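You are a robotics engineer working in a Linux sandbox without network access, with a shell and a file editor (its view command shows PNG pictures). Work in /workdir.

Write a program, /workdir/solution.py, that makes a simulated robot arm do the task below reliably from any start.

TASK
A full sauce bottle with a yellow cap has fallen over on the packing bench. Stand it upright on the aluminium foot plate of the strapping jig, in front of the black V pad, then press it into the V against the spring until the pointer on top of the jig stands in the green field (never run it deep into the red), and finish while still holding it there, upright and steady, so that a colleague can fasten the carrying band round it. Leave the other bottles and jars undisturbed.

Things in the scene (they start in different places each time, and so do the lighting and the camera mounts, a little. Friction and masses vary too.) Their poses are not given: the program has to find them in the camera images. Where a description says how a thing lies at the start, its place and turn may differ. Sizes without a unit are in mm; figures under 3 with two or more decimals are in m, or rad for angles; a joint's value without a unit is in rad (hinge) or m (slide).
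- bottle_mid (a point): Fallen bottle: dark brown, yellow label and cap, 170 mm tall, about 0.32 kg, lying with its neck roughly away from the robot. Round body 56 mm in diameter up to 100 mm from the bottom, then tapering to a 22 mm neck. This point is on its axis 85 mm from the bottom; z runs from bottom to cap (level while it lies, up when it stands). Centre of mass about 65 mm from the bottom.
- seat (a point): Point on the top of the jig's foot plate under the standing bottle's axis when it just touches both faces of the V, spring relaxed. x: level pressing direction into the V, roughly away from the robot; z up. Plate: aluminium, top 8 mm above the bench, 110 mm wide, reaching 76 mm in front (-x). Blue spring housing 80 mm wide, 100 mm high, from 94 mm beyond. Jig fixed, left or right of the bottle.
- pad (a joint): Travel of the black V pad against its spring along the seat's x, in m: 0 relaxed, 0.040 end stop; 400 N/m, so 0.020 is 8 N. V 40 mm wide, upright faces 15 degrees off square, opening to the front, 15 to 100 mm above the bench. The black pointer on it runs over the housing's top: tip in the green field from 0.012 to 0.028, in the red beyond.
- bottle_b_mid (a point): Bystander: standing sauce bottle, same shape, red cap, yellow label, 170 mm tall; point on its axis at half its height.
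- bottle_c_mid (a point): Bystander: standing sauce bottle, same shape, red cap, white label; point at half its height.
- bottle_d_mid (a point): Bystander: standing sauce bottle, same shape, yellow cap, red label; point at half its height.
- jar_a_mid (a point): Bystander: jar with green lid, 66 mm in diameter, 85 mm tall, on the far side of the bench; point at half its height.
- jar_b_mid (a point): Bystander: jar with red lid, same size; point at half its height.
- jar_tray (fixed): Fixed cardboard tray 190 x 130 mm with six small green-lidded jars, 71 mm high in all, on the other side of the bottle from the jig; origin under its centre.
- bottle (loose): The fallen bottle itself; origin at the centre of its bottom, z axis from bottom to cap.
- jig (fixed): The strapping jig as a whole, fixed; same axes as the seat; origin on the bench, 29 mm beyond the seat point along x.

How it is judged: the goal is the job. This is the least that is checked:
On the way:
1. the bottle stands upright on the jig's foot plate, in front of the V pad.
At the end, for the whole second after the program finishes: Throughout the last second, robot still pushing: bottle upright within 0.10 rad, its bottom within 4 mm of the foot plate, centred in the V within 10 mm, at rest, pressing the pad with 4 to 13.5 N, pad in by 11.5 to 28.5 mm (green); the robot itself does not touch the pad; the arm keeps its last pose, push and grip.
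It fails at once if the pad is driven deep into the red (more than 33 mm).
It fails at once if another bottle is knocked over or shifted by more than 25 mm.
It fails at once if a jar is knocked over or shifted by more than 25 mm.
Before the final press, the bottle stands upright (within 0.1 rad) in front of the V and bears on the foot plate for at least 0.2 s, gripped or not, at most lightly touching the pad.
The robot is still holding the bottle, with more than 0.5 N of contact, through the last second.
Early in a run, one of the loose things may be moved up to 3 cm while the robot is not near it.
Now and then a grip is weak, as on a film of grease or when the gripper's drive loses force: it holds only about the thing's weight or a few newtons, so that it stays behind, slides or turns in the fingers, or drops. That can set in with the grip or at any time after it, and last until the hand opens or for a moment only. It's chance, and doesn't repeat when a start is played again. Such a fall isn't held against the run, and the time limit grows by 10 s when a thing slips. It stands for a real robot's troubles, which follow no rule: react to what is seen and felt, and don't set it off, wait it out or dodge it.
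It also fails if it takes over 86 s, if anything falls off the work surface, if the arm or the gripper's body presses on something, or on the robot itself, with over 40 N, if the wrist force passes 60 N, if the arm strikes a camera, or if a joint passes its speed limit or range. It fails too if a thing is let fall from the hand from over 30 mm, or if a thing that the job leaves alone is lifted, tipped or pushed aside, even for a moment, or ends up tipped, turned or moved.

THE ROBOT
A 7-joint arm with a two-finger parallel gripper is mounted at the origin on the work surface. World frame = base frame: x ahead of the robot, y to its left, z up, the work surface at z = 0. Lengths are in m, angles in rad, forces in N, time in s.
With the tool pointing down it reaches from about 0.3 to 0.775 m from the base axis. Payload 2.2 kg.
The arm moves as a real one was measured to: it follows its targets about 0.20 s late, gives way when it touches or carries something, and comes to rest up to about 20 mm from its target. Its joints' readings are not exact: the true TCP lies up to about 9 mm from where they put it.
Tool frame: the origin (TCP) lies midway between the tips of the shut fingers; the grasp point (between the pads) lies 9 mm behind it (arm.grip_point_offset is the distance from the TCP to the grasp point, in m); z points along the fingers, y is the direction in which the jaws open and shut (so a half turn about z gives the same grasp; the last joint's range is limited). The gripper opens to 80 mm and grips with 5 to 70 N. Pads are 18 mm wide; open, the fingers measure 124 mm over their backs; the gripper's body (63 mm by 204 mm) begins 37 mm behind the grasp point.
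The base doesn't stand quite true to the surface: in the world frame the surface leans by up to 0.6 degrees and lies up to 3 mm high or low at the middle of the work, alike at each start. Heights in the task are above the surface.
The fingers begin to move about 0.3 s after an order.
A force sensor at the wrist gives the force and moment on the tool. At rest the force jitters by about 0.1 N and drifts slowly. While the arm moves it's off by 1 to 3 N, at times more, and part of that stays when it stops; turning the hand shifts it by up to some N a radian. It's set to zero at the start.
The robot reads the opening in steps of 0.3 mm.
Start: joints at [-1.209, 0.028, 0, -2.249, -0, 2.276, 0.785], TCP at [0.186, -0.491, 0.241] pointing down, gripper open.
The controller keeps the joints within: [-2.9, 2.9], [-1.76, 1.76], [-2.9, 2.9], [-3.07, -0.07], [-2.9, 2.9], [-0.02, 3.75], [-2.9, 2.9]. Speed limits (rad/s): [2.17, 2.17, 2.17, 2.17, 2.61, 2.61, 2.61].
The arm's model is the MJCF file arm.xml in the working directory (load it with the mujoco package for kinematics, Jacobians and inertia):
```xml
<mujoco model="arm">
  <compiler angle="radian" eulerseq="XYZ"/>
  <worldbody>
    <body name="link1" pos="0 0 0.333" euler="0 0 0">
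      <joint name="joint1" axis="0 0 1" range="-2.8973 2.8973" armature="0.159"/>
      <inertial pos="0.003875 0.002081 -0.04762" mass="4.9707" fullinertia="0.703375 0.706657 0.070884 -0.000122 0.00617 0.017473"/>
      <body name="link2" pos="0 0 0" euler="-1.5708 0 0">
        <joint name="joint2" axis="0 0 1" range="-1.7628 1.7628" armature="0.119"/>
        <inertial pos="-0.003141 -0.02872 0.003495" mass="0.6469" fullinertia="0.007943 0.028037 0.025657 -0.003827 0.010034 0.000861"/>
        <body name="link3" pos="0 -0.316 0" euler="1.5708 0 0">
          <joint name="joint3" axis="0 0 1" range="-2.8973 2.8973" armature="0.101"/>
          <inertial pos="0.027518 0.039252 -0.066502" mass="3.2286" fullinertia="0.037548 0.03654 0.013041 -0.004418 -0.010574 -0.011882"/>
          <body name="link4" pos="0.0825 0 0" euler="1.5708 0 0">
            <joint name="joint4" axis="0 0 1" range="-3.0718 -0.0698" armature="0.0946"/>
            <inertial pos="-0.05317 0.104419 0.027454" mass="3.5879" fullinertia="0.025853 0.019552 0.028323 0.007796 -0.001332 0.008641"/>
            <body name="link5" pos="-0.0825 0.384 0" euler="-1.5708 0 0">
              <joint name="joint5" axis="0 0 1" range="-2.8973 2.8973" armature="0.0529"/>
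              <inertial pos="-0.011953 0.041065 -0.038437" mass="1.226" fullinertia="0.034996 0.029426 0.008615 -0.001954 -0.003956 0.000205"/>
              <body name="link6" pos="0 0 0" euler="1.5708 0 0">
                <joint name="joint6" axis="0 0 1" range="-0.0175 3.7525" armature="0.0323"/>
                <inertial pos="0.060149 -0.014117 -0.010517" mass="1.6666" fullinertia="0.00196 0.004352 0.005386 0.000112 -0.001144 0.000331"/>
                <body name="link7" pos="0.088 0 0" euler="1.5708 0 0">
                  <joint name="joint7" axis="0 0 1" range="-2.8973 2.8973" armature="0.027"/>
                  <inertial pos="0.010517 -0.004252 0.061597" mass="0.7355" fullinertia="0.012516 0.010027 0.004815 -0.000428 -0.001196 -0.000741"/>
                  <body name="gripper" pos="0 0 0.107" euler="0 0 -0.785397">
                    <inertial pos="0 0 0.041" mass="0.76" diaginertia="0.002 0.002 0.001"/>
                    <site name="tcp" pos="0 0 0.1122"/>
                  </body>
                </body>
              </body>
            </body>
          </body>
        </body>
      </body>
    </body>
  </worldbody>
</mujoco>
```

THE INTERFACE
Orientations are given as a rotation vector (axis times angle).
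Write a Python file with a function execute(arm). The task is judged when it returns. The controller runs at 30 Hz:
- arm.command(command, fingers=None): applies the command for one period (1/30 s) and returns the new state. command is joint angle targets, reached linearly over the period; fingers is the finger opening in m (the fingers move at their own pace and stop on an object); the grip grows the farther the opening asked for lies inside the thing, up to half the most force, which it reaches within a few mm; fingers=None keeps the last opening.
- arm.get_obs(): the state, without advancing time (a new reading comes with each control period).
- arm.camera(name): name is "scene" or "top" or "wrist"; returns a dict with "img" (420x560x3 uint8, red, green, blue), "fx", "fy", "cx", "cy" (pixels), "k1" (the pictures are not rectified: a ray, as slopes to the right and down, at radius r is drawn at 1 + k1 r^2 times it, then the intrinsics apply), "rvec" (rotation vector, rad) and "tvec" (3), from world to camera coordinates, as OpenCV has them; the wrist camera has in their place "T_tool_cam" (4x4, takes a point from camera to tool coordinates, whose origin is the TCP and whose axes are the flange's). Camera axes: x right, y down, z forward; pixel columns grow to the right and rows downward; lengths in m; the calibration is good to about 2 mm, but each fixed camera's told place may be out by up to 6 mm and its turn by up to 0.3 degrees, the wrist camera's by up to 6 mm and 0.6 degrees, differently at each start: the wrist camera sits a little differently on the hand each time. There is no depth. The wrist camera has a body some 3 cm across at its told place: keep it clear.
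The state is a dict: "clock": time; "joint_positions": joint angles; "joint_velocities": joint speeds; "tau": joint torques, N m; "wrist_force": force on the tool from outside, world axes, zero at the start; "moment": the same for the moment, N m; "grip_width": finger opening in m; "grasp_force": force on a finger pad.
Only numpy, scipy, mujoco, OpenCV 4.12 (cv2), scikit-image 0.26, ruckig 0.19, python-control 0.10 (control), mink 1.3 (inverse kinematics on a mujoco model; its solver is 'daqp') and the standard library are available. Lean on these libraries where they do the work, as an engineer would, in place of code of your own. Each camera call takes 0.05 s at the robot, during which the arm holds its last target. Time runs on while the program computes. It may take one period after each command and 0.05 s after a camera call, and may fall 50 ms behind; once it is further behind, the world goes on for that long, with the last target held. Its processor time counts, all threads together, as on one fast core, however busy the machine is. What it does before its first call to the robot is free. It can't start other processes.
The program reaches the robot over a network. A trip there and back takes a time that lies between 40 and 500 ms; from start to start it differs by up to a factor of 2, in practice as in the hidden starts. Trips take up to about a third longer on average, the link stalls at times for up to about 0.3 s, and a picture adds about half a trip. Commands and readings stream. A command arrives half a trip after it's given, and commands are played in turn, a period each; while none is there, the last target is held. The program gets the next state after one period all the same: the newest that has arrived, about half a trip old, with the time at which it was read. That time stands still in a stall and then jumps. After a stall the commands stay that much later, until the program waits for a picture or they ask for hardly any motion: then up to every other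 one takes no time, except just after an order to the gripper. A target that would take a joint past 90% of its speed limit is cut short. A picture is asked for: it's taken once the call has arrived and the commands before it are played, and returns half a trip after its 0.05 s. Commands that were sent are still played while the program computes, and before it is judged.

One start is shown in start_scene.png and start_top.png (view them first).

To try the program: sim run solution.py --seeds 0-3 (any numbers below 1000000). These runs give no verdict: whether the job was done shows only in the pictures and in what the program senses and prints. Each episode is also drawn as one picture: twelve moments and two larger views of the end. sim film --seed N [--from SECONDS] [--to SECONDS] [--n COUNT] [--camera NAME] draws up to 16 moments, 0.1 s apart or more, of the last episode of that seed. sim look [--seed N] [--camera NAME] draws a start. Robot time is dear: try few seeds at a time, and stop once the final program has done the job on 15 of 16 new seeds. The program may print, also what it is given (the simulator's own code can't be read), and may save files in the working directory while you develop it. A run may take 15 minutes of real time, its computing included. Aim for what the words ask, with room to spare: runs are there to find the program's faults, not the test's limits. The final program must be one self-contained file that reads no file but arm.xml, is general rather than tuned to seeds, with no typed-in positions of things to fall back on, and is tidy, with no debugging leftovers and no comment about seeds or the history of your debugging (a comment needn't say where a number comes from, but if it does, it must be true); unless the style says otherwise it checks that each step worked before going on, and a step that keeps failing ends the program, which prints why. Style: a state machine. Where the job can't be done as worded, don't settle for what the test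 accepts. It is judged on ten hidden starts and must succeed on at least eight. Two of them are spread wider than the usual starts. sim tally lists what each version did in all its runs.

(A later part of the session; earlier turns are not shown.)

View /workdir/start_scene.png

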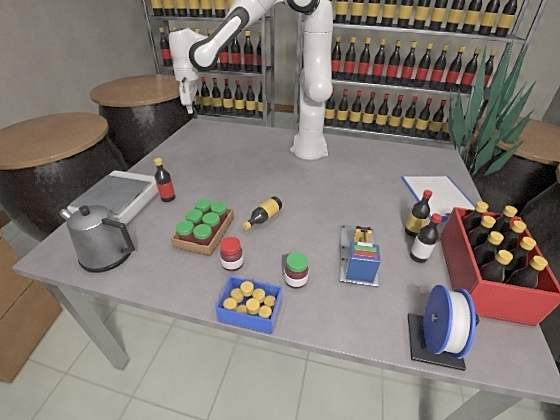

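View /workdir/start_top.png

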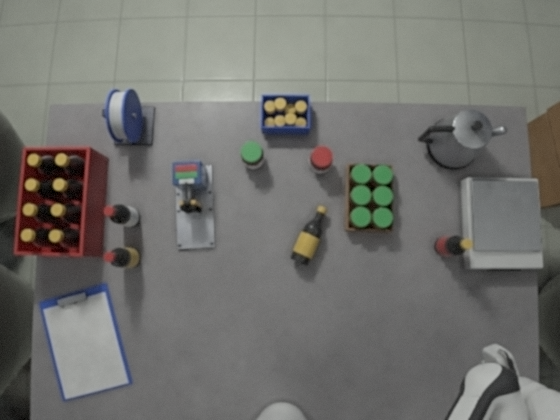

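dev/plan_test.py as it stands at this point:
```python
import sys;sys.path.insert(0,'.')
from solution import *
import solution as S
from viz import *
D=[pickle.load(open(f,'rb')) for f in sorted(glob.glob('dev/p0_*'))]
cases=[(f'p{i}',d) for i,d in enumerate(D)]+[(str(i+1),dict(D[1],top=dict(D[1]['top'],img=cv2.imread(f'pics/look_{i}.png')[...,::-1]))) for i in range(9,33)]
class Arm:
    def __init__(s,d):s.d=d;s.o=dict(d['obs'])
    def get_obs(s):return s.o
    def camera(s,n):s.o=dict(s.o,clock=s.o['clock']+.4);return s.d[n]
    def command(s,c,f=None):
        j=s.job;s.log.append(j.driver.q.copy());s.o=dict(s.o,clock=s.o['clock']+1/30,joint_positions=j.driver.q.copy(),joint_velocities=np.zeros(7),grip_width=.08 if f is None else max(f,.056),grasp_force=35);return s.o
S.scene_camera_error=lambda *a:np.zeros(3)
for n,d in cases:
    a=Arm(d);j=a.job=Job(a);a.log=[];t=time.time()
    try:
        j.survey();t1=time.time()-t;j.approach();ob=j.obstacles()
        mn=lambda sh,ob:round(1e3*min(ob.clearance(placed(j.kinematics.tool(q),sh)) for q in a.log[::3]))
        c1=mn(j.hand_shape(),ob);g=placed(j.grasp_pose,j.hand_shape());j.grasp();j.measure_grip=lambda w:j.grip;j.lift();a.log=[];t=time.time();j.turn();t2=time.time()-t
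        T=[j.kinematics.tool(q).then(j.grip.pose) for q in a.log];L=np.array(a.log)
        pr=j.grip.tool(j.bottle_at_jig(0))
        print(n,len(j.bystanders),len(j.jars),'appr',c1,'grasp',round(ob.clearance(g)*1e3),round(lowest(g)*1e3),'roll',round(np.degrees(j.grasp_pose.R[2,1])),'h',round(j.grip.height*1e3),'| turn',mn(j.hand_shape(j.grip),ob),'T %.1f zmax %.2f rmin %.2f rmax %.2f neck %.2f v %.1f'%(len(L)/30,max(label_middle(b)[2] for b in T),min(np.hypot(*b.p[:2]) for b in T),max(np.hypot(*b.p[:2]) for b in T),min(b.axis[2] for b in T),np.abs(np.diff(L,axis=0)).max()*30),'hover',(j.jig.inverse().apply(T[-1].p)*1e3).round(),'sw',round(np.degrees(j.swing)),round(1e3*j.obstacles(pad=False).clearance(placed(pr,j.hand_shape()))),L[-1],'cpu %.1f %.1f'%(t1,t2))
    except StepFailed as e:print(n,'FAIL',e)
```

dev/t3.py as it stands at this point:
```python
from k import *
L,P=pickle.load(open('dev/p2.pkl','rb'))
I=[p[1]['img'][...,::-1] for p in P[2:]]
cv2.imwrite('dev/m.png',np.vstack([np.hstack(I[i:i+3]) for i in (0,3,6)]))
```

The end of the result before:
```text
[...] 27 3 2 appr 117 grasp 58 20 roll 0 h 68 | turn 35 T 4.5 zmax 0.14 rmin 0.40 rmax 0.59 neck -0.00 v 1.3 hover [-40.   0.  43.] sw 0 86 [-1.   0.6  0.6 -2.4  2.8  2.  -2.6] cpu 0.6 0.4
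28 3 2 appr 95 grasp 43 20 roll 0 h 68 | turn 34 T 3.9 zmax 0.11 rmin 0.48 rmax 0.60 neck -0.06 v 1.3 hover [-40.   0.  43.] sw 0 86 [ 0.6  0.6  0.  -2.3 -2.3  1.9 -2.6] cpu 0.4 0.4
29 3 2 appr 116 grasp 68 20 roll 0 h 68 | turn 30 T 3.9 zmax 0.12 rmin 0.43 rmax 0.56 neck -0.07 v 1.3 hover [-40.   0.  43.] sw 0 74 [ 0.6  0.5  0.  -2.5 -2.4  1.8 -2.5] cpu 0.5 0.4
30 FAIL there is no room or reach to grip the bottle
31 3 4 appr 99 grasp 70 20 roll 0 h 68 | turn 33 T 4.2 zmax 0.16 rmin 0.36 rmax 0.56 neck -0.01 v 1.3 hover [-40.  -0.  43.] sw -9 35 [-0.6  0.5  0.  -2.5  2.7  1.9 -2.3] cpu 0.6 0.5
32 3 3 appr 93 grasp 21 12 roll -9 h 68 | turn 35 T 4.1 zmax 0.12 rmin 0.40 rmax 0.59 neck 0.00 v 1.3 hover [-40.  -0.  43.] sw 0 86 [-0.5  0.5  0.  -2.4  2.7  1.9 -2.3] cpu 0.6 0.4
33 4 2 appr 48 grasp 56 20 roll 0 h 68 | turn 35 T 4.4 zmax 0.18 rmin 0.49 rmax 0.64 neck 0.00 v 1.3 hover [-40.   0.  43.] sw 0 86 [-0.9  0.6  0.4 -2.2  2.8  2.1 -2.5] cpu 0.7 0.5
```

```bash
cd /workdir; cat > dev/t13.py <<'E'
exec(open('dev/plan_test.py').read().split("for n,d in cases")[0])
for n,d in cases:
    if n in('p1','p5','12','30','33','31','10'):
        a=Arm(d);j=a.job=Job(a);j.survey();print(n,np.array(j.bystanders).ravel()*1e3,'jars',np.array(j.jars).ravel()*1e3,'b',label_middle(j.bottle)*1e3,j.bottle.axis*10,'jig',j.jig.p*1e3,'tray',j.tray.p*1e3)
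L,P=pickle.load(open('dev/p2.pkl','rb'));K=Kinematics()
r=np.array([K.tool(l[2]).p for l in L]);m=np.array([K.tool(l[1]['joint_positions']).p for l in L])
dev=[np.linalg.norm(r[max(0,i-30):i+1]-m[i],axis=1).min()*1e3 for i in range(len(L))];print(np.array(dev)[::6])
E
python dev/t13.py
```

```text
p1 [ 616.9 -473.5  873.1   32.   648.8  456.   544.4  434. ] jars [784.4 -38.9 826.3 173.7] b [516.7 -88.2  28. ] [10.  1.  0.] jig [ 603.3 -334.6    0. ] tray [633.1 140.7   0. ]
p5 [ 532.2 -421.6  867.    39.   463.1  454.9  623.8  477.2] jars [ 802.4 -200.6  748.5   27. ] b [622.7 -40.1  28. ] [ 9.6 -2.9  0. ] jig [ 615.7 -303.7    0. ] tray [688.7 190.6   0. ]
10 [ 592.4 -421.7  503.1  511.6  607.7  467.6] jars [781.4 -77.9 514.9 566.  778.4  50.9] b [588.  136.8  28. ] [9.2 3.9 0. ] jig [647.  281.7   0. ] tray [ 645.2 -207.8    0. ]
12 [ 641.6 -371.6  855.1  -11.2  642.8  476.   460.   502.6] jars [742.5 -24.  754.5  77.9] b [544.5 -50.9  28. ] [ 9.1 -4.2  0. ] jig [ 615.6 -206.2    0. ] tray [634.1 303.1   0. ]
30 [ 538.2 -463.7  572.4 -166.   412.4  480.5  523.6  436.9] jars [709.6 -68.9 742.5 128.8] b [522.8 -86.   28. ] [9.7 2.4 0. ] jig [529.  224.6   0. ] tray [ 611.4 -240.5    0. ]
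31 [ 526.4 -402.3  422.4  485.3  535.8  451.4] jars [739.5  21.  700.6 566.  481.9 566.  760.5 113.8] b [476.9  -6.3  28. ] [10.  -0.6  0. ] jig [ 543.4 -255.6    0. ] tray [585.7 221.9   0. ]
33 [ 466.5 -419.5  910.4    5.6  614.5  494.9  473.8  417.1] jars [787.4 -68.9 757.5  27. ] b [568.1 -33.7  28. ] [ 9.9 -1.   0. ] jig [ 649.3 -209.6    0. ] tray [669.9 289.    0. ]
[ 4.4  4.3  4.3  3.4  1.1  4.2 10.9 12.1  7.8  4.2  3.1  2.   3.7  6.7  5.9  3.7  2.   2.6  2.2  2.   2.   2.   2.   3.3  4.9  5.3  4.2  1.4  1.6  1.3  1.4  1.2  1.3  2.5  4.   4.9  4.8  3.7  3.7
  2.   0.3  0.6  1.1  1.3  1.3  1.8  2.7  3.2  2.6  2.   1.8  1.8  1.4  1.4  1.4  3.   6.5  9.2  9.9  2.4  6.   5.5  7.1  6.6  4.3  3.9  3.8  3.8  3.8  2.4  2.8  7.4  8.3  9.3  6.1  3.1  4.2  4.
  1.6  2.   2.5  2.4  2.3  2.3  2.5  1.7  2.2  2.2  2.4  1.3  3.7  2.6  1.6  2.1  2.4  2.7  2.6  3.1  3.2  3.1  3.   3.   3.   2.9  2.9  3.   3.   3.   2.1  1.5  1.6  1.9  2.3  2.5  2.5  2.1  0.9
  1.   1.7  2.8  3.1  3.2  3.2  3.1  3.1  3.1  3.1  2.7  2.2  2.   2.   2.2  2.2  2.4]
```

```bash
cd /workdir; cat > dev/t13.py <<'E'
exec(open('dev/plan_test.py').read().split("for n,d in cases")[0])
rows=[]
for n,d in cases:
    top=View(d['top']);dark = Plan.of(top, DARK, 105 * MM);s1=Plan.ring_mean(dark, 12 * MM, 25 * MM);s2=Plan.ring_mean(dark, 32 * MM, 40 * MM)
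    for colour in (YELLOW, RED):
        pl=Plan.of(top, colour, 166 * MM);cap = Plan.ring_mean(pl, 0, 12 * MM);rg=Plan.ring_mean(pl,20*MM,27*MM)
        for place in Plan.peaks(cap * (s1-.5*s2), 0.2, 30 * MM):
            fit = best_fit(fit_outline([top], lambda eye: bottle_outline(eye, colour, label),lambda x: [level_pose(*x, 0)], place, [0.01, 0.01], 8 * MM) for label in (YELLOW, RED, BRIGHT))
            i,j=((fit.x-Plan.GRID[0,0])/Plan.CELL).round().astype(int).clip(0,np.array(dark.shape)-1)
            rows.append((.35<abs(place[1])<.53 and place[0]<.7,colour,fit.quality,cap[i,j],s1[i,j],s2[i,j],rg[i,j],place[0],place[1]))
R=np.array(rows,float);np.set_printoptions(precision=2)
for c in(0,1):
    T=R[(R[:,0]==1)&(R[:,1]==c)];print(len(T));print(T[np.argsort(T[:,2])][:4]);print(T.min(0),T.max(0))
F=R[R[:,0]==0];print(F[F[:,2]>.45])
E
python dev/t13.py
```

```text
39
[[1.   0.   0.18 0.53 0.46 0.28 0.3  0.45 0.39]
 [1.   0.   0.22 0.92 0.52 0.33 0.19 0.5  0.42]
 [1.   0.   0.25 0.57 0.71 0.32 0.3  0.45 0.38]
 [1.   0.   0.27 0.98 0.29 0.07 0.24 0.48 0.38]]
[ 1.    0.    0.18  0.53  0.23  0.01  0.    0.44 -0.48] [1.   0.   0.73 1.   0.75 0.33 0.32 0.64 0.44]
82
[[1.   1.   0.2  1.   0.18 0.03 0.95 0.64 0.5 ]
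 [1.   1.   0.2  1.   0.43 0.12 0.64 0.7  0.52]
 [1.   1.   0.22 1.   0.16 0.06 0.94 0.66 0.5 ]
 [1.   1.   0.23 1.   0.56 0.02 0.98 0.58 0.52]]
[ 1.    1.    0.2   0.44  0.12  0.    0.06  0.38 -0.4 ] [1.   1.   0.79 1.   0.69 0.39 1.   0.7  0.53]
[[ 0.    0.    0.6   0.99  0.15  0.03  0.27  0.85 -0.03]
 [ 0.    0.    0.61  1.    0.3   0.04  0.28  0.88  0.04]
 [ 0.    0.    0.69  0.89  0.26  0.07 -0.    0.59  0.13]
 [ 0.    0.    0.47  1.    0.3   0.25  0.58  0.46 -0.  ]
 [ 0.    0.    0.6   1.    0.28  0.03  0.34  0.86  0.04]
 [ 0.    0.    0.58  1.    0.17  0.02  0.41  0.86 -0.04]
 [ 0.    0.    0.47  0.5   0.28  0.13  0.7   0.9   0.02]
 [ 0.    0.    0.58  1.    0.18  0.02  0.36  0.86 -0.04]
 [ 0.    0.    0.81  0.87  0.27  0.15  0.    0.62 -0.18]
 [ 0.    0.    0.64  1.    0.29  0.03  0.25  0.87  0.03]
 [ 0.    0.    0.66  1.    0.28  0.07  0.23  0.87  0.04]
 [ 0.    0.    0.59  1.    0.2   0.04  0.3   0.86 -0.04]
 [ 0.    0.    0.63  0.52  0.26  0.28  0.    0.64  0.18]
 [ 0.    1.    0.5   1.    0.27  0.    0.59  0.76 -0.17]
 [ 0.    0.    0.47  0.99  0.19  0.05  0.49  0.45 -0.02]
 [ 0.    0.    0.52  1.    0.23  0.04  0.33  0.88  0.03]
 [ 0.    0.    0.59  1.    0.26  0.02  0.37  0.86  0.04]
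 [ 0.    0.    0.47  1.    0.03  0.21  0.59  0.52  0.05]
 [ 0.    0.    0.56  1.    0.18  0.04  0.36  0.85 -0.04]
 [ 0.    0.    0.5   1.    0.24  0.01  0.67  0.86  0.04]
 [ 0.    0.    0.57  1.    0.17  0.03  0.49  0.86 -0.01]
 [ 0.    0.    0.69  1.    0.28  0.02  0.39  0.84  0.04]
 [ 0.    0.    0.47  1.    0.04  0.23  0.7   0.5   0.09]
 [ 0.    0.    0.47  1.    0.42  0.26  0.49  0.52 -0.03]
 [ 0.    0.    0.58  1.    0.28  0.09  0.31  0.84 -0.01]
 [ 0.    0.    0.69  1.    0.28  0.03  0.29  0.85  0.06]
 [ 0.    0.    0.5   1.    0.09  0.2   0.67  0.56 -0.06]
 [ 0.    1.    0.47  0.93  0.22  0.07  0.2   0.61 -0.31]
 [ 0.    0.    0.57  0.97  0.41  0.11  0.    0.67  0.1 ]
 [ 0.    0.    0.64  1.    0.28  0.05  0.25  0.88  0.06]
 [ 0.    0.    0.56  1.    0.17  0.01  0.34  0.86 -0.01]
 [ 0.    0.    0.7   0.99  0.28  0.05  0.42  0.84  0.05]
 [ 0.    0.    0.48  1.    0.2   0.18  0.62  0.53 -0.04]
 [ 0.    0.    0.62  0.75  0.34  0.19  0.    0.56  0.26]
 [ 0.    0.    0.58  1.    0.2   0.08  0.35  0.83 -0.02]
 [ 0.    0.    0.58  1.    0.23  0.03  0.26  0.87  0.04]
 [ 0.    0.    0.63  1.    0.25  0.04  0.39  0.87  0.04]
 [ 0.    0.    0.64  0.96  0.24  0.02  0.2   0.84  0.07]
 [ 0.    1.    0.45  1.    0.15  0.04  0.59  0.7  -0.03]
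 [ 0.    0.    0.61  1.    0.28  0.04  0.32  0.87  0.08]
 [ 0.    0.    0.57  0.94  0.33  0.08  0.    0.64 -0.04]
 [ 0.    0.    0.54  1.    0.06  0.18  0.71  0.57 -0.02]
 [ 0.    0.    0.62  1.    0.16  0.06  0.46  0.85  0.  ]
 [ 0.    1.    0.45  1.    0.16  0.05  0.62  0.71 -0.03]
 [ 0.    0.    0.57  1.    0.28  0.05  0.27  0.86  0.05]
 [ 0.    0.    0.76  0.66  0.27  0.17  0.    0.62  0.22]
 [ 0.    0.    0.6   0.99  0.24  0.02  0.23  0.88  0.05]
 [ 0.    0.    0.58  1.    0.27  0.03  0.57  0.86  0.04]
 [ 0.    0.    0.6   1.    0.23  0.01  0.21  0.87  0.07]
 [ 0.    0.    0.65  1.    0.22  0.01  0.54  0.87  0.05]
 [ 0.    0.    0.46  1.    0.05  0.16  0.68  0.51  0.03]
 [ 0.    0.    0.46  1.    0.41  0.18  0.53  0.47  0.02]
 [ 0.    0.    0.64  1.    0.24  0.01  0.5   0.88  0.04]
 [ 0.    0.    0.49  1.    0.01  0.18  0.88  0.52  0.03]
 [ 0.    0.    0.57  0.98  0.26  0.06  0.19  0.84  0.04]
 [ 0.    0.    0.46  1.    0.31  0.22  0.53  0.44  0.  ]
 [ 0.    0.    0.57  1.    0.29  0.03  0.56  0.86  0.05]
 [ 0.    0.    0.51  0.43  0.72  0.22  0.09  0.57 -0.17]
 [ 0.    0.    0.51  0.21  0.83  0.3   0.07  0.51 -0.24]
 [ 0.    0.    0.74  1.    0.24  0.01  0.41  0.84  0.07]
 [ 0.    0.    0.54  1.    0.16  0.03  0.33  0.83 -0.  ]
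 [ 0.    0.    0.51  0.99  0.34  0.16  0.6   0.45 -0.01]
 [ 0.    0.    0.45  1.    0.    0.23  0.98  0.5  -0.01]
 [ 0.    0.    0.61  1.    0.28  0.05  0.22  0.84  0.07]
 [ 0.    0.    0.53  0.89  0.29  0.09  0.    0.55  0.21]
 [ 0.    0.    0.69  0.81  0.29  0.16  0.    0.6   0.2 ]
 [ 0.    0.    0.58  1.    0.28  0.03  0.48  0.87  0.07]
 [ 0.    0.    0.61  1.    0.18  0.07  0.54  0.87 -0.01]
 [ 0.    0.    0.48  1.    0.04  0.22  0.53  0.57  0.1 ]
 [ 0.    0.    0.53  0.98  0.25  0.14  0.    0.54  0.25]
 [ 0.    0.    0.53  0.73  0.24  0.13  0.87  0.9   0.02]
 [ 0.    0.    0.45  0.48  0.13  0.19  0.82  0.9  -0.04]
 [ 0.    0.    0.61  1.    0.14  0.06  0.55  0.86 -0.03]]
```

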